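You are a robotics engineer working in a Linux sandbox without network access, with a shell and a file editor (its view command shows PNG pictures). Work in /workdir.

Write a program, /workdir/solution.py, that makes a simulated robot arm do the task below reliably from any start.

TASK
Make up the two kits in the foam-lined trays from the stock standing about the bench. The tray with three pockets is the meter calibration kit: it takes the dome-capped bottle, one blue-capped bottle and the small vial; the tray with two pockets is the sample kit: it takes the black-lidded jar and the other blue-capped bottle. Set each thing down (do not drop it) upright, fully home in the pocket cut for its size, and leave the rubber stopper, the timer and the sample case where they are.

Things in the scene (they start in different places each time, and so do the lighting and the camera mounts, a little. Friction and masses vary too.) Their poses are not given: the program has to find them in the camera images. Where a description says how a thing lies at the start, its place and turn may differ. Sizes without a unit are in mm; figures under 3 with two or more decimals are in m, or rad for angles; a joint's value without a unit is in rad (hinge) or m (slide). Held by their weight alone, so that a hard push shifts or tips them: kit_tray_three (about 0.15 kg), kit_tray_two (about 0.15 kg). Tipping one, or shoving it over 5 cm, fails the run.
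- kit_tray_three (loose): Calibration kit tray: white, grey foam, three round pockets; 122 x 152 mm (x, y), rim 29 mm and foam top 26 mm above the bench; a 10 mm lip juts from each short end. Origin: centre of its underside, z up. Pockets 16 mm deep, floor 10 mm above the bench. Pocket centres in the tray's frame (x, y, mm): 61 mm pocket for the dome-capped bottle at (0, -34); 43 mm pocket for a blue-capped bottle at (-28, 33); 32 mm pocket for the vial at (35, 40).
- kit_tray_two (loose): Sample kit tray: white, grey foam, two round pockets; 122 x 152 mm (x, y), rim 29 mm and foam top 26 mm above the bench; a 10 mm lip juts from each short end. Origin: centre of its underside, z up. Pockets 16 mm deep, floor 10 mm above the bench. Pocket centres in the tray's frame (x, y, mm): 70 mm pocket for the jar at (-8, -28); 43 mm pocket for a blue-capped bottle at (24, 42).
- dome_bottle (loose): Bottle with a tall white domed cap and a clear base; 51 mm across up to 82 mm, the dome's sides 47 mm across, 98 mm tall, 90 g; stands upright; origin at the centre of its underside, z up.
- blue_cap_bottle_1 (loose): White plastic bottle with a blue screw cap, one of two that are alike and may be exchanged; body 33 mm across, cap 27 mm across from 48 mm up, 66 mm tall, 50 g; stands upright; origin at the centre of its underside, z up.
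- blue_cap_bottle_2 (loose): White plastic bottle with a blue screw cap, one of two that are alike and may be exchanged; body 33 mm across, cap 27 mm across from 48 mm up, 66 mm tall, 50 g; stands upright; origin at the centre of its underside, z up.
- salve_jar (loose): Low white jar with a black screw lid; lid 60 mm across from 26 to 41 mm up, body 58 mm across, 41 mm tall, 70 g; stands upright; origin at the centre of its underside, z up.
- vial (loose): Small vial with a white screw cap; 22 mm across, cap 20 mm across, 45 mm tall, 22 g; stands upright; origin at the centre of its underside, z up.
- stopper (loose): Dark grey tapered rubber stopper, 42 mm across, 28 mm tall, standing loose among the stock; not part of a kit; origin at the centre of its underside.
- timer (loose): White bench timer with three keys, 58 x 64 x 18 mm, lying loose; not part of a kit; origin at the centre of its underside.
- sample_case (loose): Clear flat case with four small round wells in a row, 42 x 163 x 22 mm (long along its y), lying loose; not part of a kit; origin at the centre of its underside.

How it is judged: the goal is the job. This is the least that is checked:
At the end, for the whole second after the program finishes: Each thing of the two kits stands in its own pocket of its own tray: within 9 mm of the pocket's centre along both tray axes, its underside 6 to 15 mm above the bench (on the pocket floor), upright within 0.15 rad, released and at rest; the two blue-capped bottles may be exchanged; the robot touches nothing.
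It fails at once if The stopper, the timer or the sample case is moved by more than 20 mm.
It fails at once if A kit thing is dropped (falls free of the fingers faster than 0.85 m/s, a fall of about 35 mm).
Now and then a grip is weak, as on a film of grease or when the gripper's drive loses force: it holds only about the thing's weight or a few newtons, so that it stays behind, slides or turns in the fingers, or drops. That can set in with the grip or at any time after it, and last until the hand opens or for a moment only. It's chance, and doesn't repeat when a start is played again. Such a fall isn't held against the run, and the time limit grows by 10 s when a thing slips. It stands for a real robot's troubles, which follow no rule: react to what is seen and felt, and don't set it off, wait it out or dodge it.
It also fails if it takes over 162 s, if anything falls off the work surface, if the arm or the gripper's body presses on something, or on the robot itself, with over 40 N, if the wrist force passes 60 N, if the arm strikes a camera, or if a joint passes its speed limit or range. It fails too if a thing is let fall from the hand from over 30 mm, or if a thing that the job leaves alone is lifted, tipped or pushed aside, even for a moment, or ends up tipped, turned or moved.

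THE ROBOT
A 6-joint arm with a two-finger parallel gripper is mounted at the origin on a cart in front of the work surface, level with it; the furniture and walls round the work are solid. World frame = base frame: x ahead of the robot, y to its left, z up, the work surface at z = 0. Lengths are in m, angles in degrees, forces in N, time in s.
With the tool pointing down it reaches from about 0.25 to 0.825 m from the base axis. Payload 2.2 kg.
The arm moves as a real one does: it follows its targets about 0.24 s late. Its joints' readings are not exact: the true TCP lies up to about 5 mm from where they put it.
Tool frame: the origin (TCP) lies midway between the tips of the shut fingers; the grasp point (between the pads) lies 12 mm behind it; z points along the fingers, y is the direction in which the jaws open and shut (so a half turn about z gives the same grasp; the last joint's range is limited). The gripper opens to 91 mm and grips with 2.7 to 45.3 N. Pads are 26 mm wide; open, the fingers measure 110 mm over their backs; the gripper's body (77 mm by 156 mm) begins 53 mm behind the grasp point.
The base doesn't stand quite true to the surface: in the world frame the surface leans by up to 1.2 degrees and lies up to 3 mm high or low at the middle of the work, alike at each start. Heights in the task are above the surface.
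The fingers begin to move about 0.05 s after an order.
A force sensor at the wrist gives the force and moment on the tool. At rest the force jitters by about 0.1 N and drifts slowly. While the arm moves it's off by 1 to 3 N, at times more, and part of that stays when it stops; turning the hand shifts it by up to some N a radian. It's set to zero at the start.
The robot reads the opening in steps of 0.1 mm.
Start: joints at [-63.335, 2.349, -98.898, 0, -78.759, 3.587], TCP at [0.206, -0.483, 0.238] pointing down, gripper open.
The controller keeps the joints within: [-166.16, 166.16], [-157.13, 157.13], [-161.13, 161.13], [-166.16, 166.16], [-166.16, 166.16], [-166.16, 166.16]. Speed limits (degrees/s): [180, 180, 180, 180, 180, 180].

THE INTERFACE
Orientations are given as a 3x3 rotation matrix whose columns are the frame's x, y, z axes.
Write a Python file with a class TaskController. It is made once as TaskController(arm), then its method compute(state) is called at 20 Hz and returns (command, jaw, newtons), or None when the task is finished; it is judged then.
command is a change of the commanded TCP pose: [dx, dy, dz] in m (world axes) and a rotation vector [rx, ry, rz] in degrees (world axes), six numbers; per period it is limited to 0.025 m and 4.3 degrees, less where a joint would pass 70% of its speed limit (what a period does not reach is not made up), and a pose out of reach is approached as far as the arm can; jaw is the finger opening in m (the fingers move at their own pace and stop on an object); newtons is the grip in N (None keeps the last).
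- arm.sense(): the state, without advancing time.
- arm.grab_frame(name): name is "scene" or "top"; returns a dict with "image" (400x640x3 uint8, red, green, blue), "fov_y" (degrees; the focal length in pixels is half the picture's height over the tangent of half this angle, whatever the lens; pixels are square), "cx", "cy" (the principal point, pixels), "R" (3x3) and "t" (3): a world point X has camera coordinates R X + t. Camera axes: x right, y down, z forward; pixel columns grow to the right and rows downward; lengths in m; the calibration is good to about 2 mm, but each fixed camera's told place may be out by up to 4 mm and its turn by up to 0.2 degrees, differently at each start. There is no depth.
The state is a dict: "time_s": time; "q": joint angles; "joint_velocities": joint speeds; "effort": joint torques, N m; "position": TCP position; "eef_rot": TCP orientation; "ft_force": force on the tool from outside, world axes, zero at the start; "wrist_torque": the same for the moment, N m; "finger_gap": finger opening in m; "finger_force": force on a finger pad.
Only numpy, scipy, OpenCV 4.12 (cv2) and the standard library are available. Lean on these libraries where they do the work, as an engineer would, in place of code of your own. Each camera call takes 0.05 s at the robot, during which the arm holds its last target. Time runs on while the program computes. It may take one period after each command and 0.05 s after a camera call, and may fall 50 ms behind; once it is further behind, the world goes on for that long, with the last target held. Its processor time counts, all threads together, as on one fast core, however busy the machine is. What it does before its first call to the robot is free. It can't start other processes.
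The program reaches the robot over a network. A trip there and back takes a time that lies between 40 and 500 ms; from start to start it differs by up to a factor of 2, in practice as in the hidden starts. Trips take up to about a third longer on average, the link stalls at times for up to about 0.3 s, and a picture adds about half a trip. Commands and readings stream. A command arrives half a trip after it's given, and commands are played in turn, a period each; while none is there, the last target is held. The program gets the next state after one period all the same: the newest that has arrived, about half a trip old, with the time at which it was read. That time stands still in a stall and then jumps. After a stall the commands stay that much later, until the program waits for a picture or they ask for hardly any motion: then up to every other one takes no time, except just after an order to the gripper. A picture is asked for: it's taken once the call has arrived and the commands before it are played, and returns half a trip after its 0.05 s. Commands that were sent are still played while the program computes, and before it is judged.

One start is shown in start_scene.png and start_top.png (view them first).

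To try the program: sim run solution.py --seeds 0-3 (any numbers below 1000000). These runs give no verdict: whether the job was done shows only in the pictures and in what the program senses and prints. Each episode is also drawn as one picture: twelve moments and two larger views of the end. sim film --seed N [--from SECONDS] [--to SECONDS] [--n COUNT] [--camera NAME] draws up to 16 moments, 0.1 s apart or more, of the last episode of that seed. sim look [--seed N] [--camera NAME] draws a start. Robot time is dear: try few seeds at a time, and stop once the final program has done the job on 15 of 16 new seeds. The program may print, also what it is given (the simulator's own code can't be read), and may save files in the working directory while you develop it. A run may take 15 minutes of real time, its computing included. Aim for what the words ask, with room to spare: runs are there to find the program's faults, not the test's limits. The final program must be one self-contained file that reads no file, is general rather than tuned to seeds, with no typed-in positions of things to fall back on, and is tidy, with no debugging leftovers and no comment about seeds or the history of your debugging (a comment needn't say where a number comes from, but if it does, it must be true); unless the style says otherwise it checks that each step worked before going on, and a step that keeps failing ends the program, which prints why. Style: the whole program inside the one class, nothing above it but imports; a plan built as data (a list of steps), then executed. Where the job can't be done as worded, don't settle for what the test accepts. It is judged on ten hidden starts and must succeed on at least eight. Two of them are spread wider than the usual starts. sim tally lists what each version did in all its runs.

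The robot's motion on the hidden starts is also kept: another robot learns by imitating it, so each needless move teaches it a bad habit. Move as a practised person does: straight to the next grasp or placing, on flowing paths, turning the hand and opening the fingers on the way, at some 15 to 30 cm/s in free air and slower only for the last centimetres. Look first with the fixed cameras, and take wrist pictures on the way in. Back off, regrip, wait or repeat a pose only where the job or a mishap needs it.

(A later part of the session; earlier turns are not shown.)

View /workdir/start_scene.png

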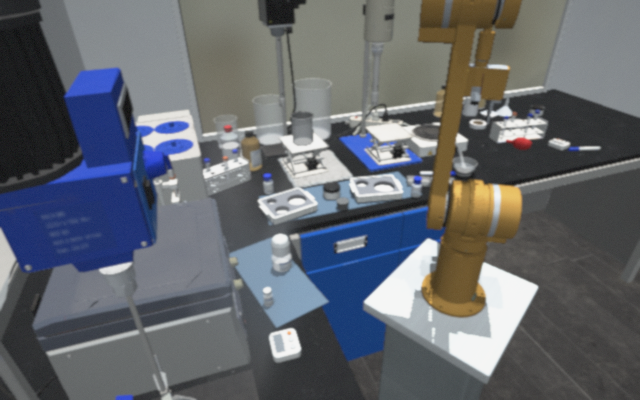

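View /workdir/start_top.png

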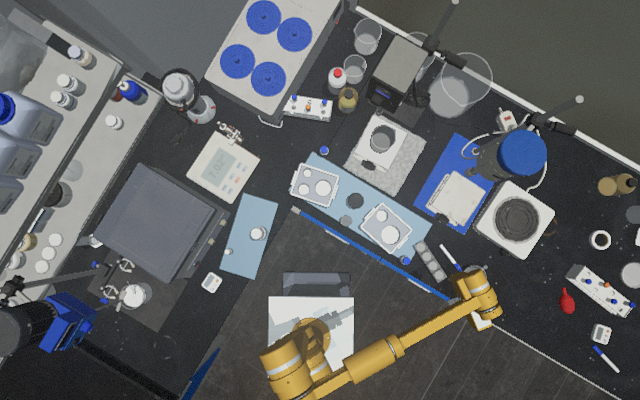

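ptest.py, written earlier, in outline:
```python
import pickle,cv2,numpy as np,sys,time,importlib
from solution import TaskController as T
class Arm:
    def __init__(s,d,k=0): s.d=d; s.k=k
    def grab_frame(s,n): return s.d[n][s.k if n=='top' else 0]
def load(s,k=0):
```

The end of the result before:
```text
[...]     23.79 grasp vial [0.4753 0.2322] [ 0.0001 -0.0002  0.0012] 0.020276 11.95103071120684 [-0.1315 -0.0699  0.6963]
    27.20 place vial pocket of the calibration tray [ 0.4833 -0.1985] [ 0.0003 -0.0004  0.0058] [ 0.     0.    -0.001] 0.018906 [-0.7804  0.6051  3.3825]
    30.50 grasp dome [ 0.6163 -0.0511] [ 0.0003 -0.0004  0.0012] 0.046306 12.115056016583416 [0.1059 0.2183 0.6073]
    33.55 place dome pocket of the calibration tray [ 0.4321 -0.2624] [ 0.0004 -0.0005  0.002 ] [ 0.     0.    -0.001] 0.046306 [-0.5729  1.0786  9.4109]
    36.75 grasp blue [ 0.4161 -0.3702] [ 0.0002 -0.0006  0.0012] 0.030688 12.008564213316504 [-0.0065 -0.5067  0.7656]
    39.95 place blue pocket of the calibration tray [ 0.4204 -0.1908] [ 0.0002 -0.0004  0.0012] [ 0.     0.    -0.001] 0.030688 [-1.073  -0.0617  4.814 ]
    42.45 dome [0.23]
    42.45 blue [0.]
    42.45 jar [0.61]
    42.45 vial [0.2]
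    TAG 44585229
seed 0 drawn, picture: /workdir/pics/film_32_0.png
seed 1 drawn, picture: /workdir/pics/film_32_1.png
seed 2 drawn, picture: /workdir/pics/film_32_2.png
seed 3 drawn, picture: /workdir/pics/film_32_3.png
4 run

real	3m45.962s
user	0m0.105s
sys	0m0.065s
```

View /workdir/pics/film_32_3.png

```bash
cd /workdir; cat > fin.py <<'E'
from ptest import *
class RArm:
    def __init__(s,pics): s.pics=pics; s.k=0
    def grab_frame(s,n): return [p for p in s.pics if p[0]==n][s.k][2]
def replay(seed,k=-1):
    log,pics,pockets,trays=pickle.load(open('runs/r%s.pkl'%seed,'rb'))[:4]
    c=T(RArm(pics)); c.note=lambda *a:None; c.photograph('top'); c.photograph('scene'); c.arm.k=k; c.photograph('top'); c.photograph('scene')
    return c,log,pockets,trays
if __name__=='__main__':
    r=[]
    for s in sys.argv[1:]:
        c,log,pockets,trays=replay(s); row=[]
        for n,p in trays.items():
            for cam in ('top','scene'):
                u=c.project(c.cameras[cam],c.on_bench(p[:2],.04)); h=30 if cam=='top' else 40
                o=cv2.resize(cv2.getRectSubPix(np.ascontiguousarray(c.arm.grab_frame(cam)['image'][...,::-1]),(2*h,2*h),tuple(map(float,u))),(240,240) if len(sys.argv)>5 else (440,440),interpolation=cv2.INTER_CUBIC); row.append(o)
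        cv2.putText(row[0],s,(2,18),0,.7,(0,255,0),2); r.append(np.hstack(row))
        print(s,*[(p.kind,((c.fit_thing(p.kind,p.xy,.01)-p.xy)*1e3).round(1)) for p in pockets if p.kind in('blue','jar')],[c.likeness(p.kind,p.xy[None],.01).round(2)[0] for p in pockets])
    if len(r)>4:
        r+=[r[0]*0]*(len(r)%2); r=[np.hstack(r[i:i+2]) for i in range(0,len(r),2)]
    cv2.imwrite('pics/fin.png',np.vstack(r))
E
python3 fin.py 0 1 2 3
cat > lg.py <<'E'
import pickle,sys,numpy as np
np.set_printoptions(suppress=True,precision=1,linewidth=200,floatmode='fixed')
log=pickle.load(open('runs/r%s.pkl'%sys.argv[1],'rb'))[0]
for st,p,y,j,h in log[::int(sys.argv[4]) if len(sys.argv)>4 else 1]:
    if float(sys.argv[2])<=st['time_s']<=float(sys.argv[3]): print('%.2f'%st['time_s'],(st['position']+[.001,.002,.0028])*1e3,p*1e3,'%.0f gap %.1f ff %.1f'%(j*1e3,st['finger_gap']*1e3,st['finger_force']),st['ft_force'],st['wrist_torque']*100,h)
E
python3 lg.py 3 3.0 5.6; echo; python3 lg.py 3 23.6 28.4
```

View /workdir/pics/fin.png

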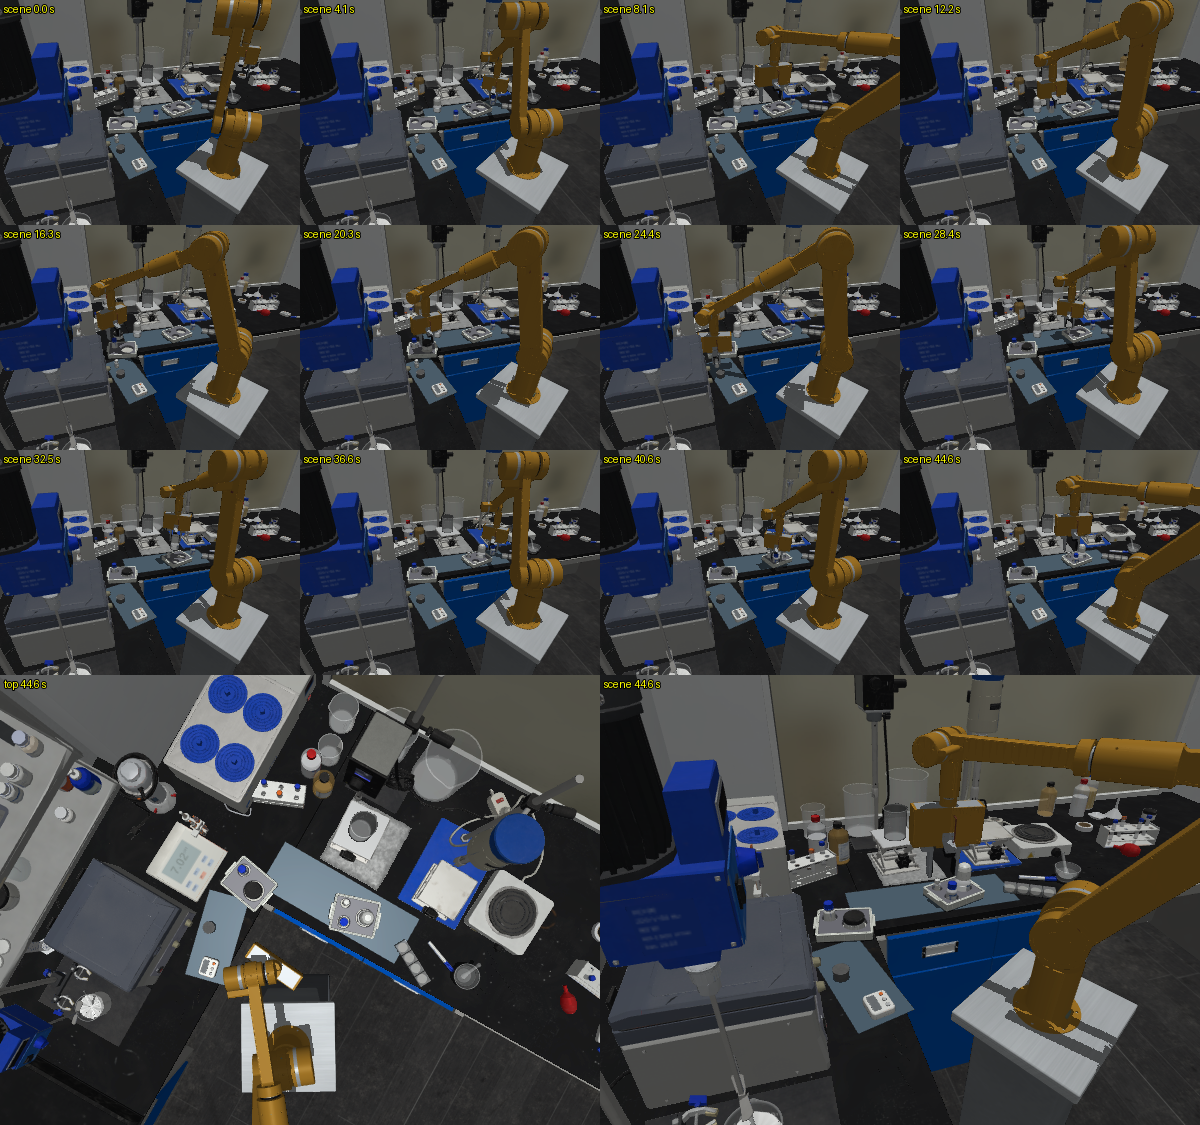

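```text
0 ('blue', array([0.1, 0.3])) ('jar', array([ 1.8, -1.2])) ('blue', array([-0.2, -0. ])) [np.float32(0.34), np.float32(1.29), np.float32(0.22), np.float32(1.0), np.float32(1.27)]
1 ('blue', array([-0.2,  0.6])) ('jar', array([0.5, 1.7])) ('blue', array([0.6, 0. ])) [np.float32(0.09), np.float32(1.24), np.float32(0.43), np.float32(1.03), np.float32(1.34)]
2 ('blue', array([-0.4,  1.8])) ('jar', array([ 1.9, -0.8])) ('blue', array([-0.2,  0.8])) [np.float32(0.14), np.float32(1.32), np.float32(0.3), np.float32(1.05), np.float32(1.28)]
3 ('blue', array([1. , 2.1])) ('jar', array([1.7, 0.7])) ('blue', array([-0.3,  1.2])) [np.float32(0.02), np.float32(1.16), np.float32(0.15), np.float32(0.99), np.float32(1.28)]
3.02 [ 418.9 -373.6   53.5] [ 417.3 -372.1   22.2] 91 gap 91.0 ff 0.0 [-0.1 -0.4 -0.8] [-0.7 -0.6  0.0] None
3.05 [ 418.6 -373.4   49.7] [ 417.3 -372.1   22.2] 91 gap 91.0 ff 0.0 [-0.3 -0.4 -0.4] [-1.4  0.1 -0.5] None
3.12 [ 418.3 -373.1   43.0] [ 417.3 -372.1   22.2] 91 gap 91.0 ff 0.0 [-0.4  0.0 -0.5] [-1.1  0.4  0.3] None
3.15 [ 418.1 -373.0   40.2] [ 417.3 -372.1   22.2] 0 gap 91.0 ff 0.0 [-0.3  0.0 -0.4] [-1.3 -0.5  1.2] None
3.21 [ 418.0 -372.9   35.9] [ 417.3 -372.1   22.2] 0 gap 91.0 ff 0.0 [-0.1 -0.4 -0.4] [-1.3  0.4 -0.4] None
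3.27 [ 417.8 -372.8   31.8] [ 417.3 -372.1   22.2] 0 gap 91.0 ff 0.0 [-0.1  0.2 -0.6] [-0.7  0.8 -0.0] None
3.33 [ 417.8 -372.7   29.3] [ 417.3 -372.1   22.2] 0 gap 91.0 ff 0.0 [-0.1 -0.3 -0.4] [-1.2  0.2 -0.2] None
3.38 [ 417.7 -372.6   27.3] [ 417.3 -372.1   22.2] 0 gap 91.0 ff 0.0 [-0.1 -0.3 -0.4] [-0.3 -0.2 -0.5] None
3.42 [ 417.6 -372.6   26.1] [ 417.3 -372.1   22.2] 0 gap 91.0 ff 0.0 [-0.2 -0.1 -0.4] [-1.1  0.7 -1.0] None
3.48 [ 417.6 -372.5   24.9] [ 417.3 -372.1   22.2] 0 gap 89.7 ff 0.0 [ 0.2  0.1 -0.3] [-1.5  0.4  0.3] None
3.52 [ 417.6 -372.6   24.3] [ 417.3 -372.1   22.2] 0 gap 85.8 ff 0.0 [ 0.0 -0.3 -0.4] [-1.0  0.3 -0.2] None
3.57 [ 417.6 -372.6   24.0] [ 417.3 -372.1   22.2] 0 gap 81.7 ff 0.0 [-0.1 -0.2 -0.1] [-0.7  0.1 -0.3] None
3.62 [ 417.6 -372.6   23.8] [ 417.3 -372.1   22.2] 0 gap 76.3 ff 0.0 [-0.0 -0.0 -0.5] [-1.0 -0.4 -0.6] None
3.67 [ 417.6 -372.6   23.6] [ 417.3 -372.1   22.2] 0 gap 69.9 ff 0.0 [-0.2 -0.3 -0.4] [-0.8 -0.2 -0.5] None
3.72 [ 417.6 -372.6   23.5] [ 417.3 -372.1   22.2] 0 gap 65.3 ff 0.0 [-0.3 -0.2 -0.2] [-1.0  0.2 -0.3] None
3.77 [ 417.6 -372.6   23.4] [ 417.3 -372.1   22.2] 0 gap 59.7 ff 0.0 [ 0.0 -0.1 -0.4] [-1.0  0.2 -0.2] None
3.83 [ 417.6 -372.5   23.3] [ 417.3 -372.1   22.2] 0 gap 53.3 ff 0.0 [-0.2 -0.2 -0.4] [-1.1 -0.4 -0.6] None
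3.87 [ 417.6 -372.5   23.2] [ 417.3 -372.1   22.2] 0 gap 48.6 ff 0.0 [-0.4  0.0 -0.2] [-0.1  0.6  0.4] None
3.91 [ 417.6 -372.5   23.2] [ 417.3 -372.1   22.2] 0 gap 44.0 ff 0.0 [-0.3  0.0 -0.4] [-0.7 -0.1 -0.3] None
3.97 [ 417.6 -372.5   23.1] [ 417.3 -372.1   22.2] 0 gap 37.5 ff 0.0 [-0.2  0.2 -0.3] [-1.5  0.4  0.1] None
4.02 [ 417.5 -372.5   23.1] [ 417.3 -372.1   22.2] 0 gap 32.1 ff 0.1 [-0.9 -0.2 -0.0] [-2.9 11.0 -0.2] None
4.08 [ 417.5 -372.5   23.1] [ 417.3 -372.1   23.2] 0 gap 31.0 ff 12.0 [-0.5 -0.1 -0.0] [-1.5  2.1 -0.7] blue
4.11 [ 417.5 -372.5   23.1] [ 417.3 -372.1   25.0] 0 gap 31.0 ff 12.0 [-0.4 -0.1  0.0] [-1.4  3.0 -0.3] blue
4.17 [ 417.5 -372.5   23.1] [ 417.3 -372.1   27.3] 0 gap 31.0 ff 12.0 [-0.4 -0.1  0.0] [-1.6  2.7  0.3] blue
4.22 [ 417.5 -372.5   23.1] [ 417.3 -372.1   30.1] 0 gap 31.0 ff 9.0 [-0.3  0.0 -0.0] [-0.8  2.8 -0.1] blue
4.28 [ 417.5 -372.5   23.1] [ 417.3 -372.1   33.5] 0 gap 31.2 ff 4.4 [ 0.0 -0.1  0.1] [ 0.4 -0.4 -1.0] blue
4.33 [ 417.5 -372.5   23.1] [ 417.3 -372.1   37.6] 0 gap 31.2 ff 4.1 [-0.3 -0.1  0.0] [-0.1 -1.3 -0.4] blue
4.38 [ 417.5 -372.5   23.1] [ 417.3 -372.1   42.6] 0 gap 31.2 ff 4.1 [-0.1 -0.1  0.1] [ 0.2 -1.5 -0.5] blue
4.42 [ 417.5 -372.5   23.1] [ 417.3 -372.1   48.8] 0 gap 31.2 ff 4.1 [-0.2 -0.0 -0.0] [ 1.1 -0.6 -0.6] blue
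4.47 [ 417.5 -372.5   23.1] [ 417.3 -372.1   56.3] 0 gap 31.2 ff 4.1 [-0.2  0.2 -0.1] [-0.7 -1.7 -0.7] blue
4.52 [ 417.5 -372.5   23.1] [ 417.3 -372.1   64.5] 0 gap 31.2 ff 4.1 [-0.3  0.1 -0.2] [-0.6 -1.5 -1.0] blue
4.57 [ 417.5 -372.5   23.1] [ 417.3 -372.1   71.1] 0 gap 31.2 ff 4.1 [-0.2  0.2  0.1] [-0.0 -0.4 -0.6] blue
4.61 [ 417.3 -372.3   23.4] [ 417.3 -370.9   76.2] 0 gap 31.2 ff 4.1 [ 0.1 -0.1 -0.7] [-2.5 -1.9 -0.5] blue
4.67 [ 416.2 -371.4   25.5] [ 417.4 -367.4   79.6] 0 gap 30.7 ff 4.0 [ 0.0 -0.0 -0.7] [-0.9 -4.0 -1.3] blue
4.72 [ 415.6 -370.9   28.2] [ 417.5 -362.0   82.5] 0 gap 30.4 ff 4.1 [ 0.1  0.1 -0.9] [-1.7 -2.3 -0.6] blue
4.76 [ 415.1 -370.5   30.5] [ 417.6 -354.6   85.2] 0 gap 30.3 ff 4.1 [-0.1  0.2 -1.1] [-1.6 -2.5 -0.6] blue
4.81 [ 414.3 -369.8   34.5] [ 417.8 -345.3   87.6] 0 gap 29.7 ff 4.1 [ 0.2  0.1 -0.8] [-2.3 -3.5 -0.8] blue
4.87 [ 413.9 -369.5   40.7] [ 418.0 -334.1   89.7] 0 gap 27.5 ff 4.1 [-0.7  0.7 -0.5] [-1.7 10.2  0.1] blue
4.92 [ 414.5 -369.9   47.5] [ 418.2 -321.1   91.3] 0 gap 26.7 ff 4.1 [-0.1  0.1 -1.3] [-1.0 -0.9 -1.0] blue
4.97 [ 415.3 -370.5   54.8] [ 418.4 -306.8   92.5] 0 gap 26.0 ff 4.1 [-0.1  0.2 -0.6] [ 1.3 -1.4  0.2] blue
5.01 [ 415.9 -371.0   60.7] [ 418.7 -292.4   93.2] 0 gap 25.3 ff 4.0 [ 0.1 -0.6 -0.0] [-3.4  1.6  0.3] blue
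5.07 [ 416.7 -370.3   68.1] [ 418.6 -292.4   94.2] 91 gap 14.4 ff 0.0 [ 0.8 -1.1  0.2] [-5.8 -0.5  1.2] None
5.12 [ 417.5 -368.4   73.7] [ 418.6 -292.3   96.0] 91 gap 5.3 ff 0.0 [-0.0 -0.7 -0.7] [-1.8  3.4 -0.1] None
5.17 [ 420.0 -365.4   80.8] [ 418.6 -292.1   98.2] 91 gap 1.5 ff 0.0 [ 0.2 -1.5  0.1] [-6.8 -1.5 -0.1] None
5.21 [ 421.3 -362.5   84.4] [ 418.4 -291.7  100.8] 91 gap 0.8 ff 0.0 [-0.1 -1.5 -0.0] [-7.8 -2.8  0.1] None
5.27 [ 422.0 -354.2   88.5] [ 418.2 -291.0  104.0] 91 gap 0.4 ff 0.0 [ 0.6 -1.1 -0.4] [-5.8  0.1  0.0] None
5.33 [ 421.9 -342.9   91.1] [ 417.8 -289.8  107.8] 91 gap 0.4 ff 0.0 [ 0.2 -1.1 -0.2] [-4.3  1.3 -0.4] None
5.38 [ 422.1 -331.8   93.0] [ 417.1 -288.1  112.2] 91 gap 1.8 ff 0.0 [ 0.5 -0.2 -0.2] [-0.6 -0.1 -0.1] None
5.42 [ 422.2 -320.9   94.7] [ 416.2 -285.4  117.4] 91 gap 5.8 ff 0.0 [-0.1  0.8  0.0] [6.0 0.3 0.3] None
5.47 [ 422.1 -312.1   96.2] [ 414.9 -281.6  123.3] 91 gap 10.7 ff 0.0 [-0.1  0.8 -0.7] [ 5.5 -0.3 -0.6] None
5.50 [ 421.9 -308.6   96.8] [ 413.1 -276.4  130.0] 91 gap 13.4 ff 0.0 [-0.1  0.4 -0.6] [ 4.1 -0.3  0.6] None
5.57 [ 421.2 -301.8   98.2] [ 410.7 -269.5  137.3] 91 gap 20.7 ff 0.0 [ 0.3  0.4 -0.2] [ 3.3  0.4 -0.3] None

23.60 [475.4 232.0  34.8] [475.3 232.2  33.1] 0 gap 37.7 ff 0.0 [-0.0 -0.1 -0.4] [-1.1 -0.4 -0.8] None
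23.63 [475.4 232.0  34.6] [475.3 232.2  33.1] 0 gap 34.2 ff 0.0 [ 0.0 -0.1 -0.2] [-1.1 -1.0 -0.4] None
23.70 [475.4 232.1  34.4] [475.3 232.2  33.1] 0 gap 26.9 ff 0.0 [-0.2  0.1 -0.2] [-0.7 -1.0 -0.5] None
23.75 [475.4 232.1  34.3] [475.3 232.2  33.1] 0 gap 21.4 ff 0.8 [-0.0  0.3 -0.3] [ 1.8 -2.5 -0.3] None
23.79 [475.4 232.1  34.3] [475.3 232.2  34.1] 0 gap 20.3 ff 12.0 [-0.4 -0.1  0.7] [-5.1  1.7 -0.3] vial
23.84 [475.4 232.1  34.3] [475.3 232.2  35.9] 0 gap 20.3 ff 12.0 [-0.4 -0.0  1.0] [-5.7  2.2  0.5] vial
23.90 [475.4 232.1  34.3] [475.3 232.2  38.2] 0 gap 20.3 ff 12.0 [-0.1 -0.2  1.3] [-5.8  2.4 -0.1] vial
23.95 [475.4 232.1  34.3] [475.3 232.2  40.9] 0 gap 20.3 ff 12.0 [-0.5 -0.2  1.7] [-6.8  2.3 -0.7] vial
24.00 [475.4 232.1  34.3] [475.3 232.2  44.3] 0 gap 20.3 ff 12.0 [-0.2 -0.2  1.8] [-7.0  3.2 -0.4] vial
24.02 [475.4 232.1  34.2] [475.3 232.2  48.4] 0 gap 20.3 ff 12.0 [-0.3 -0.1  2.0] [-6.8  2.6 -0.8] vial
24.09 [475.4 232.1  34.2] [475.3 232.2  53.4] 0 gap 20.3 ff 12.0 [-0.4 -0.4  2.3] [-7.2  2.9  0.1] vial
24.15 [475.4 232.1  34.2] [475.3 232.2  59.4] 0 gap 20.3 ff 12.0 [-0.4 -0.3  2.2] [-8.4  3.2  0.6] vial
24.20 [475.4 232.1  34.2] [475.3 232.2  66.8] 0 gap 20.3 ff 12.0 [-0.2 -0.2  2.2] [-8.3  3.3 -0.2] vial
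24.25 [475.5 232.0  34.3] [475.3 232.2  74.6] 0 gap 20.3 ff 12.0 [-0.4  0.2  1.7] [ 1.1  4.6 -0.1] vial
24.29 [475.5 232.0  34.3] [475.5 231.9  80.6] 0 gap 20.3 ff 12.0 [-0.7  0.2  1.6] [1.7 4.4 0.1] vial
24.32 [475.4 232.0  34.3] [477.0 229.7  85.0] 0 gap 20.3 ff 11.9 [ 0.2  0.4 -1.0] [ 0.8 -5.1 -0.9] vial
24.40 [474.0 231.2  36.3] [479.6 226.0  88.7] 0 gap 20.3 ff 11.9 [-0.3 -0.1 -0.8] [-2.3 -0.4  0.4] vial
24.45 [473.1 230.7  38.9] [483.2 220.4  92.2] 0 gap 20.3 ff 11.9 [ 0.0 -0.6 -0.8] [-0.2 -1.7 -0.2] vial
24.48 [472.5 230.4  41.1] [487.7 212.9  95.5] 0 gap 20.3 ff 11.9 [-0.2 -0.1 -0.5] [-1.0 -1.6 -0.2] vial
24.55 [471.1 229.7  46.4] [492.7 203.7  98.4] 0 gap 20.3 ff 11.9 [-0.4  0.0 -1.1] [-2.4  1.3  0.2] vial
24.60 [471.1 229.6  52.0] [498.2 192.5 101.1] 0 gap 20.3 ff 11.9 [-0.2 -0.4 -0.3] [-3.0  0.9 -0.4] vial
24.62 [471.5 229.8  55.4] [503.6 179.7 103.4] 0 gap 20.3 ff 11.9 [-0.2 -0.1 -0.7] [-1.5  0.1  0.6] vial
24.70 [473.3 230.7  66.2] [508.5 166.3 105.2] 0 gap 20.3 ff 11.9 [ 0.8 -1.0  0.0] [-0.8 -1.7  0.1] vial
24.74 [474.2 231.2  71.8] [512.7 152.6 106.6] 0 gap 20.3 ff 11.9 [-0.3 -0.0  0.0] [ 4.4  0.7 -0.7] vial
24.80 [476.0 230.4  78.7] [516.3 138.7 107.8] 0 gap 20.3 ff 11.9 [-0.4  0.5 -0.1] [3.7 1.6 0.5] vial
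24.85 [478.2 227.7  83.7] [519.2 124.7 108.6] 0 gap 20.3 ff 11.9 [-0.4  0.7 -0.4] [ 3.9  2.8 -0.3] vial
24.90 [481.3 223.3  87.9] [521.6 110.6 109.3] 0 gap 20.3 ff 11.9 [-0.1  0.7  0.0] [3.5 0.7 0.0] vial
24.94 [484.4 218.2  91.1] [523.4  96.3 109.7] 0 gap 20.3 ff 11.9 [-0.3  0.5 -0.1] [4.2 1.1 0.2] vial
24.98 [488.0 211.9  94.0] [524.7  82.0 110.0] 0 gap 20.3 ff 11.9 [-0.5  1.7 -0.8] [3.5 0.7 0.4] vial
25.05 [494.3 199.6  98.0] [525.6  67.7 110.1] 0 gap 21.0 ff 2.8 [0.5 1.3 0.1] [ 2.1 -0.7 -0.2] vial
25.10 [499.1 188.9 100.6] [525.9  53.3 110.1] 0 gap 19.0 ff 13.3 [ 0.3  1.3 -0.4] [ 4.7 -3.4 -0.1] vial
25.15 [503.8 177.3 102.9] [525.9  39.0 110.0] 0 gap 18.9 ff 12.1 [ 0.5  0.2 -0.3] [ 0.8 -1.1 -0.2] vial
25.18 [506.8 169.0 104.1] [525.5  24.6 109.7] 0 gap 18.9 ff 12.1 [1.2 0.3 0.2] [ 0.5 -1.9  0.0] vial
25.24 [511.5 154.0 106.0] [524.7  10.3 109.3] 0 gap 18.9 ff 12.1 [ 0.6  0.9 -0.5] [ 0.9 -1.7  0.2] vial
25.30 [515.6 138.3 107.5] [523.6  -4.1 108.8] 0 gap 18.9 ff 12.1 [ 0.4 -0.4  0.2] [-0.2 -2.0  0.0] vial
25.34 [518.1 126.9 108.4] [522.2 -18.3 108.2] 0 gap 18.9 ff 12.1 [-0.2  0.2 -0.3] [-0.5 -0.4  0.3] vial
25.39 [521.0 113.0 109.5] [520.5 -32.6 107.5] 0 gap 18.9 ff 12.1 [ 0.5  0.4 -0.1] [ 0.1 -0.6  0.4] vial
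25.44 [523.7  99.1 110.7] [518.5 -46.8 106.7] 0 gap 18.9 ff 12.1 [0.1 0.2 0.2] [-1.1 -0.8 -0.0] vial
25.49 [526.1  85.1 111.9] [516.3 -60.9 105.7] 0 gap 18.9 ff 12.1 [-0.2 -0.6 -0.5] [-1.1 -0.4 -0.7] vial
25.55 [528.6  68.6 113.4] [513.8 -75.1 104.6] 0 gap 18.9 ff 12.1 [0.6 0.4 0.2] [-1.5 -0.8 -0.1] vial
25.59 [530.1  56.8 114.4] [511.1 -89.1 103.4] 0 gap 18.9 ff 12.1 [-0.1 -0.2  0.3] [-1.3 -0.3 -0.1] vial
25.65 [531.6  40.1 115.5] [ 508.2 -103.1  101.9] 0 gap 18.9 ff 12.1 [0.5 0.0 0.2] [-0.2 -1.8 -0.5] vial
25.70 [531.5  25.6 115.5] [ 505.1 -117.1  100.3] 0 gap 18.9 ff 12.1 [ 0.0 -0.7 -0.4] [-1.7 -2.2  0.2] vial
25.74 [530.9  13.5 115.3] [ 501.8 -130.9   98.5] 0 gap 18.9 ff 12.1 [-0.3  0.8 -0.6] [-1.2 -0.2 -0.3] vial
25.80 [529.4  -3.4 114.6] [ 498.3 -144.7   96.4] 0 gap 18.9 ff 12.1 [0.5 0.3 0.5] [-1.2 -0.4 -0.2] vial
25.85 [527.8 -17.8 114.0] [ 494.9 -157.7   94.0] 0 gap 18.9 ff 12.1 [ 0.6 -0.6  0.2] [-1.5 -1.0 -0.2] vial
25.90 [525.8 -32.1 113.3] [ 491.9 -169.0   91.5] 0 gap 18.9 ff 12.1 [ 0.3 -0.6  0.1] [-1.3 -0.6 -0.3] vial
25.94 [523.9 -44.0 112.6] [ 489.2 -178.5   88.8] 0 gap 18.9 ff 12.1 [ 0.2 -0.8 -1.1] [-1.6 -1.1  0.2] vial
25.99 [521.3 -58.3 111.6] [ 486.9 -186.2   86.1] 0 gap 18.9 ff 12.1 [-0.2  0.3 -1.3] [-1.8 -0.3 -0.8] vial
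26.04 [518.6 -72.4 110.7] [ 485.2 -192.1   83.2] 0 gap 18.9 ff 12.1 [ 0.2 -0.3 -1.0] [-1.4 -1.0 -0.4] vial
26.09 [516.2 -86.6 109.9] [ 484.0 -196.1   80.1] 0 gap 18.9 ff 12.1 [-0.3  1.2 -1.8] [-0.5 -1.0  0.4] vial
26.12 [514.6 -96.0 109.5] [ 483.3 -198.4   75.9] 0 gap 18.9 ff 12.1 [ 0.1  0.9 -0.8] [-1.6 -0.2 -0.1] vial
26.19 [ 511.0 -115.0  108.8] [ 483.3 -198.5   70.2] 0 gap 18.9 ff 12.1 [ 0.2  0.1 -0.2] [-2.7 -0.5  0.4] vial
26.25 [ 507.6 -131.0  107.4] [ 483.3 -198.5   64.7] 0 gap 18.9 ff 12.1 [ 0.6 -0.3  0.1] [-3.1  0.5  0.0] vial
26.28 [ 505.6 -139.7  106.2] [ 483.3 -198.5   59.9] 0 gap 18.9 ff 12.1 [ 0.3  0.0 -0.4] [-2.9  1.0 -1.2] vial
26.35 [ 501.5 -155.7  103.3] [ 483.3 -198.5   55.8] 0 gap 18.9 ff 12.1 [ 0.4 -0.5 -0.5] [-4.4  0.3 -0.5] vial
26.40 [ 498.6 -166.3  100.8] [ 483.3 -198.5   52.2] 0 gap 18.9 ff 12.1 [ 0.6 -0.6 -0.5] [-5.1  1.8 -0.1] vial
26.45 [ 496.0 -175.4   98.2] [ 483.3 -198.5   49.2] 0 gap 18.9 ff 12.1 [ 0.3 -0.2 -0.6] [-4.8  2.3 -0.7] vial
26.49 [ 494.2 -181.7   95.8] [ 483.3 -198.5   46.6] 0 gap 18.9 ff 12.1 [-0.4 -0.7 -0.1] [-5.6  2.3  0.3] vial
26.54 [ 492.5 -187.8   92.0] [ 483.3 -198.5   44.3] 0 gap 18.9 ff 12.1 [-0.2 -0.4  0.2] [-5.4 -0.0  0.3] vial
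26.60 [ 490.2 -192.4   85.9] [ 483.3 -198.5   42.3] 0 gap 18.9 ff 12.1 [ 0.3 -0.9  0.3] [-5.2  1.2  0.1] vial
26.64 [ 488.7 -194.5   80.9] [ 483.3 -198.5   40.7] 0 gap 18.9 ff 12.1 [-0.2 -0.4 -0.5] [-3.5  1.1 -0.0] vial
26.70 [ 486.8 -196.3   73.8] [ 483.3 -198.5   39.2] 0 gap 18.9 ff 12.1 [-0.3 -0.2 -0.2] [-3.4  1.0  0.0] vial
26.74 [ 485.8 -197.0   69.0] [ 483.3 -198.5   38.0] 0 gap 18.9 ff 12.1 [-0.2 -0.3 -0.6] [-2.5  0.3  0.1] vial
26.80 [ 484.9 -197.6   63.1] [ 483.3 -198.5   36.9] 0 gap 18.9 ff 12.1 [ 0.4 -0.2 -0.6] [-1.6  0.7  0.3] vial
26.85 [ 484.4 -198.0   58.7] [ 483.3 -198.5   36.0] 0 gap 18.9 ff 12.1 [ 0.2 -0.0 -0.7] [-1.1  0.6  0.5] vial
26.90 [ 484.1 -198.2   54.9] [ 483.3 -198.5   35.2] 0 gap 18.9 ff 12.1 [-0.1 -0.2 -0.9] [-2.4  0.2  0.2] vial
26.95 [ 483.9 -198.4   51.6] [ 483.3 -198.5   34.7] 0 gap 18.9 ff 12.1 [ 0.2  0.1 -0.8] [-1.3 -0.4  0.7] vial
26.99 [ 483.8 -198.5   49.3] [ 483.3 -198.5   34.2] 0 gap 18.9 ff 12.1 [ 0.4 -0.2 -0.6] [-1.3 -0.4  0.3] vial
27.05 [ 483.7 -198.6   46.4] [ 483.3 -198.5   34.2] 0 gap 18.9 ff 12.1 [ 0.3 -0.2 -0.4] [-1.2  0.2 -0.2] vial
27.10 [ 483.6 -198.8   44.3] [ 483.3 -198.5   34.2] 0 gap 18.9 ff 12.1 [ 0.1  0.0 -0.8] [-0.9 -0.1  0.4] vial
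27.15 [ 483.6 -198.8   42.5] [ 483.3 -198.5   34.2] 0 gap 18.9 ff 12.1 [ 0.0 -0.3 -0.7] [-1.6 -0.7  0.5] vial
27.20 [ 483.5 -198.9   41.0] [ 483.3 -198.5   34.2] 40 gap 18.9 ff 12.5 [-0.6  0.3  2.9] [ 9.3 -2.7 -0.3] None
27.25 [ 484.0 -199.1   40.6] [ 483.3 -198.5   34.2] 40 gap 19.0 ff 13.5 [-1.8  1.3 16.4] [22.1 37.9 -0.2] None
27.29 [ 484.2 -199.3   40.6] [ 483.3 -198.5   34.2] 40 gap 19.0 ff 13.7 [-2.2  1.3 18.9] [21.5 43.0  0.0] None
27.34 [ 484.8 -199.5   40.5] [ 483.3 -198.5   34.2] 40 gap 19.0 ff 14.0 [-2.1  1.0 21.8] [19.8 45.0 -0.0] None
27.39 [ 485.3 -199.7   40.4] [ 483.3 -198.5   34.2] 40 gap 19.0 ff 14.3 [-2.1  1.3 25.0] [17.2 44.8  0.6] None
27.43 [ 485.5 -199.8   40.3] [ 483.3 -198.5   34.2] 40 gap 19.0 ff 14.5 [-2.4  1.0 26.2] [17.6 43.5  0.2] None
27.49 [ 485.8 -199.8   39.8] [ 483.3 -198.5   34.2] 40 gap 19.9 ff 3.3 [1.7 1.3 8.5] [ 23.2 -27.7   0.4] None
27.55 [ 484.9 -199.6   37.6] [ 483.3 -198.5   35.1] 40 gap 24.2 ff 0.0 [ 0.0  0.3 -1.2] [ 1.6 -1.2  0.4] None
27.60 [ 483.8 -199.2   36.1] [ 483.3 -198.5   37.0] 40 gap 29.3 ff 0.0 [ 0.3 -0.1 -0.9] [0.9 0.3 0.0] None
27.65 [ 483.3 -199.0   35.2] [ 483.3 -198.5   39.3] 40 gap 34.7 ff 0.0 [-0.1 -0.3 -0.6] [0.2 1.0 0.2] None
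27.69 [ 483.1 -199.0   34.9] [ 483.3 -198.5   42.1] 40 gap 37.8 ff 0.0 [ 0.0 -0.2 -0.4] [-1.1 -0.4 -0.2] None
27.75 [ 483.0 -199.0   34.8] [ 483.3 -198.5   45.5] 40 gap 39.3 ff 0.0 [-0.1 -0.4 -0.4] [-1.2 -0.8 -0.2] None
27.80 [ 483.2 -199.0   34.8] [ 483.3 -198.5   49.6] 40 gap 39.7 ff 0.0 [ 0.1 -0.2 -0.3] [-0.3 -0.2 -0.4] None
27.84 [ 483.3 -199.1   34.8] [ 483.3 -198.5   54.7] 40 gap 39.9 ff 0.0 [ 0.1 -0.3 -0.4] [-1.9 -1.4 -1.2] None
27.89 [ 483.3 -199.1   34.8] [ 483.3 -198.5   60.9] 40 gap 40.0 ff 0.0 [ 0.0 -0.4 -0.2] [-1.4 -0.4 -0.3] None
27.93 [ 483.3 -199.1   34.8] [ 483.3 -198.5   68.5] 40 gap 40.0 ff 0.0 [ 0.1 -0.7 -0.4] [-0.8  0.7  0.1] None
27.98 [ 483.3 -199.1   34.8] [ 483.8 -197.9   75.7] 40 gap 40.0 ff 0.0 [ 0.0 -0.4 -0.4] [-1.9 -0.3  1.4] None
28.03 [ 483.3 -199.1   34.8] [ 485.6 -195.9   81.5] 40 gap 40.0 ff 0.0 [-0.1 -0.2 -0.4] [-1.4 -0.7 -0.1] None
28.08 [ 482.9 -198.9   35.3] [ 488.8 -192.4   87.0] 40 gap 40.0 ff 0.0 [ 0.5 -0.5 -0.7] [-2.3 -2.6  0.1] None
28.15 [ 481.5 -198.4   37.6] [ 493.6 -187.1   92.5] 40 gap 40.0 ff 0.0 [ 0.4 -0.0 -0.9] [-0.9 -1.0 -0.2] None
28.20 [ 480.7 -198.1   40.3] [ 499.9 -180.1   97.8] 40 gap 40.0 ff 0.0 [ 0.2 -0.5 -0.8] [-2.1 -1.1 -0.1] None
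28.25 [ 479.6 -197.7   43.7] [ 507.6 -171.6  102.6] 77 gap 40.0 ff 0.0 [ 0.3 -0.6 -1.1] [-1.7 -2.0 -0.2] None
28.30 [ 479.0 -197.4   48.2] [ 516.6 -161.6  107.1] 77 gap 40.0 ff 0.0 [-0.8 -0.0 -0.9] [-1.1  1.8  0.2] None
28.35 [ 479.5 -197.6   54.2] [ 526.0 -151.2  110.7] 77 gap 40.0 ff 0.0 [-0.5 -0.0 -0.0] [-1.4  1.1 -0.3] None
28.38 [ 480.2 -197.8   58.7] [ 535.5 -140.7  113.7] 77 gap 40.0 ff 0.0 [-0.4  0.1 -0.1] [-0.3  0.6  0.2] None
```

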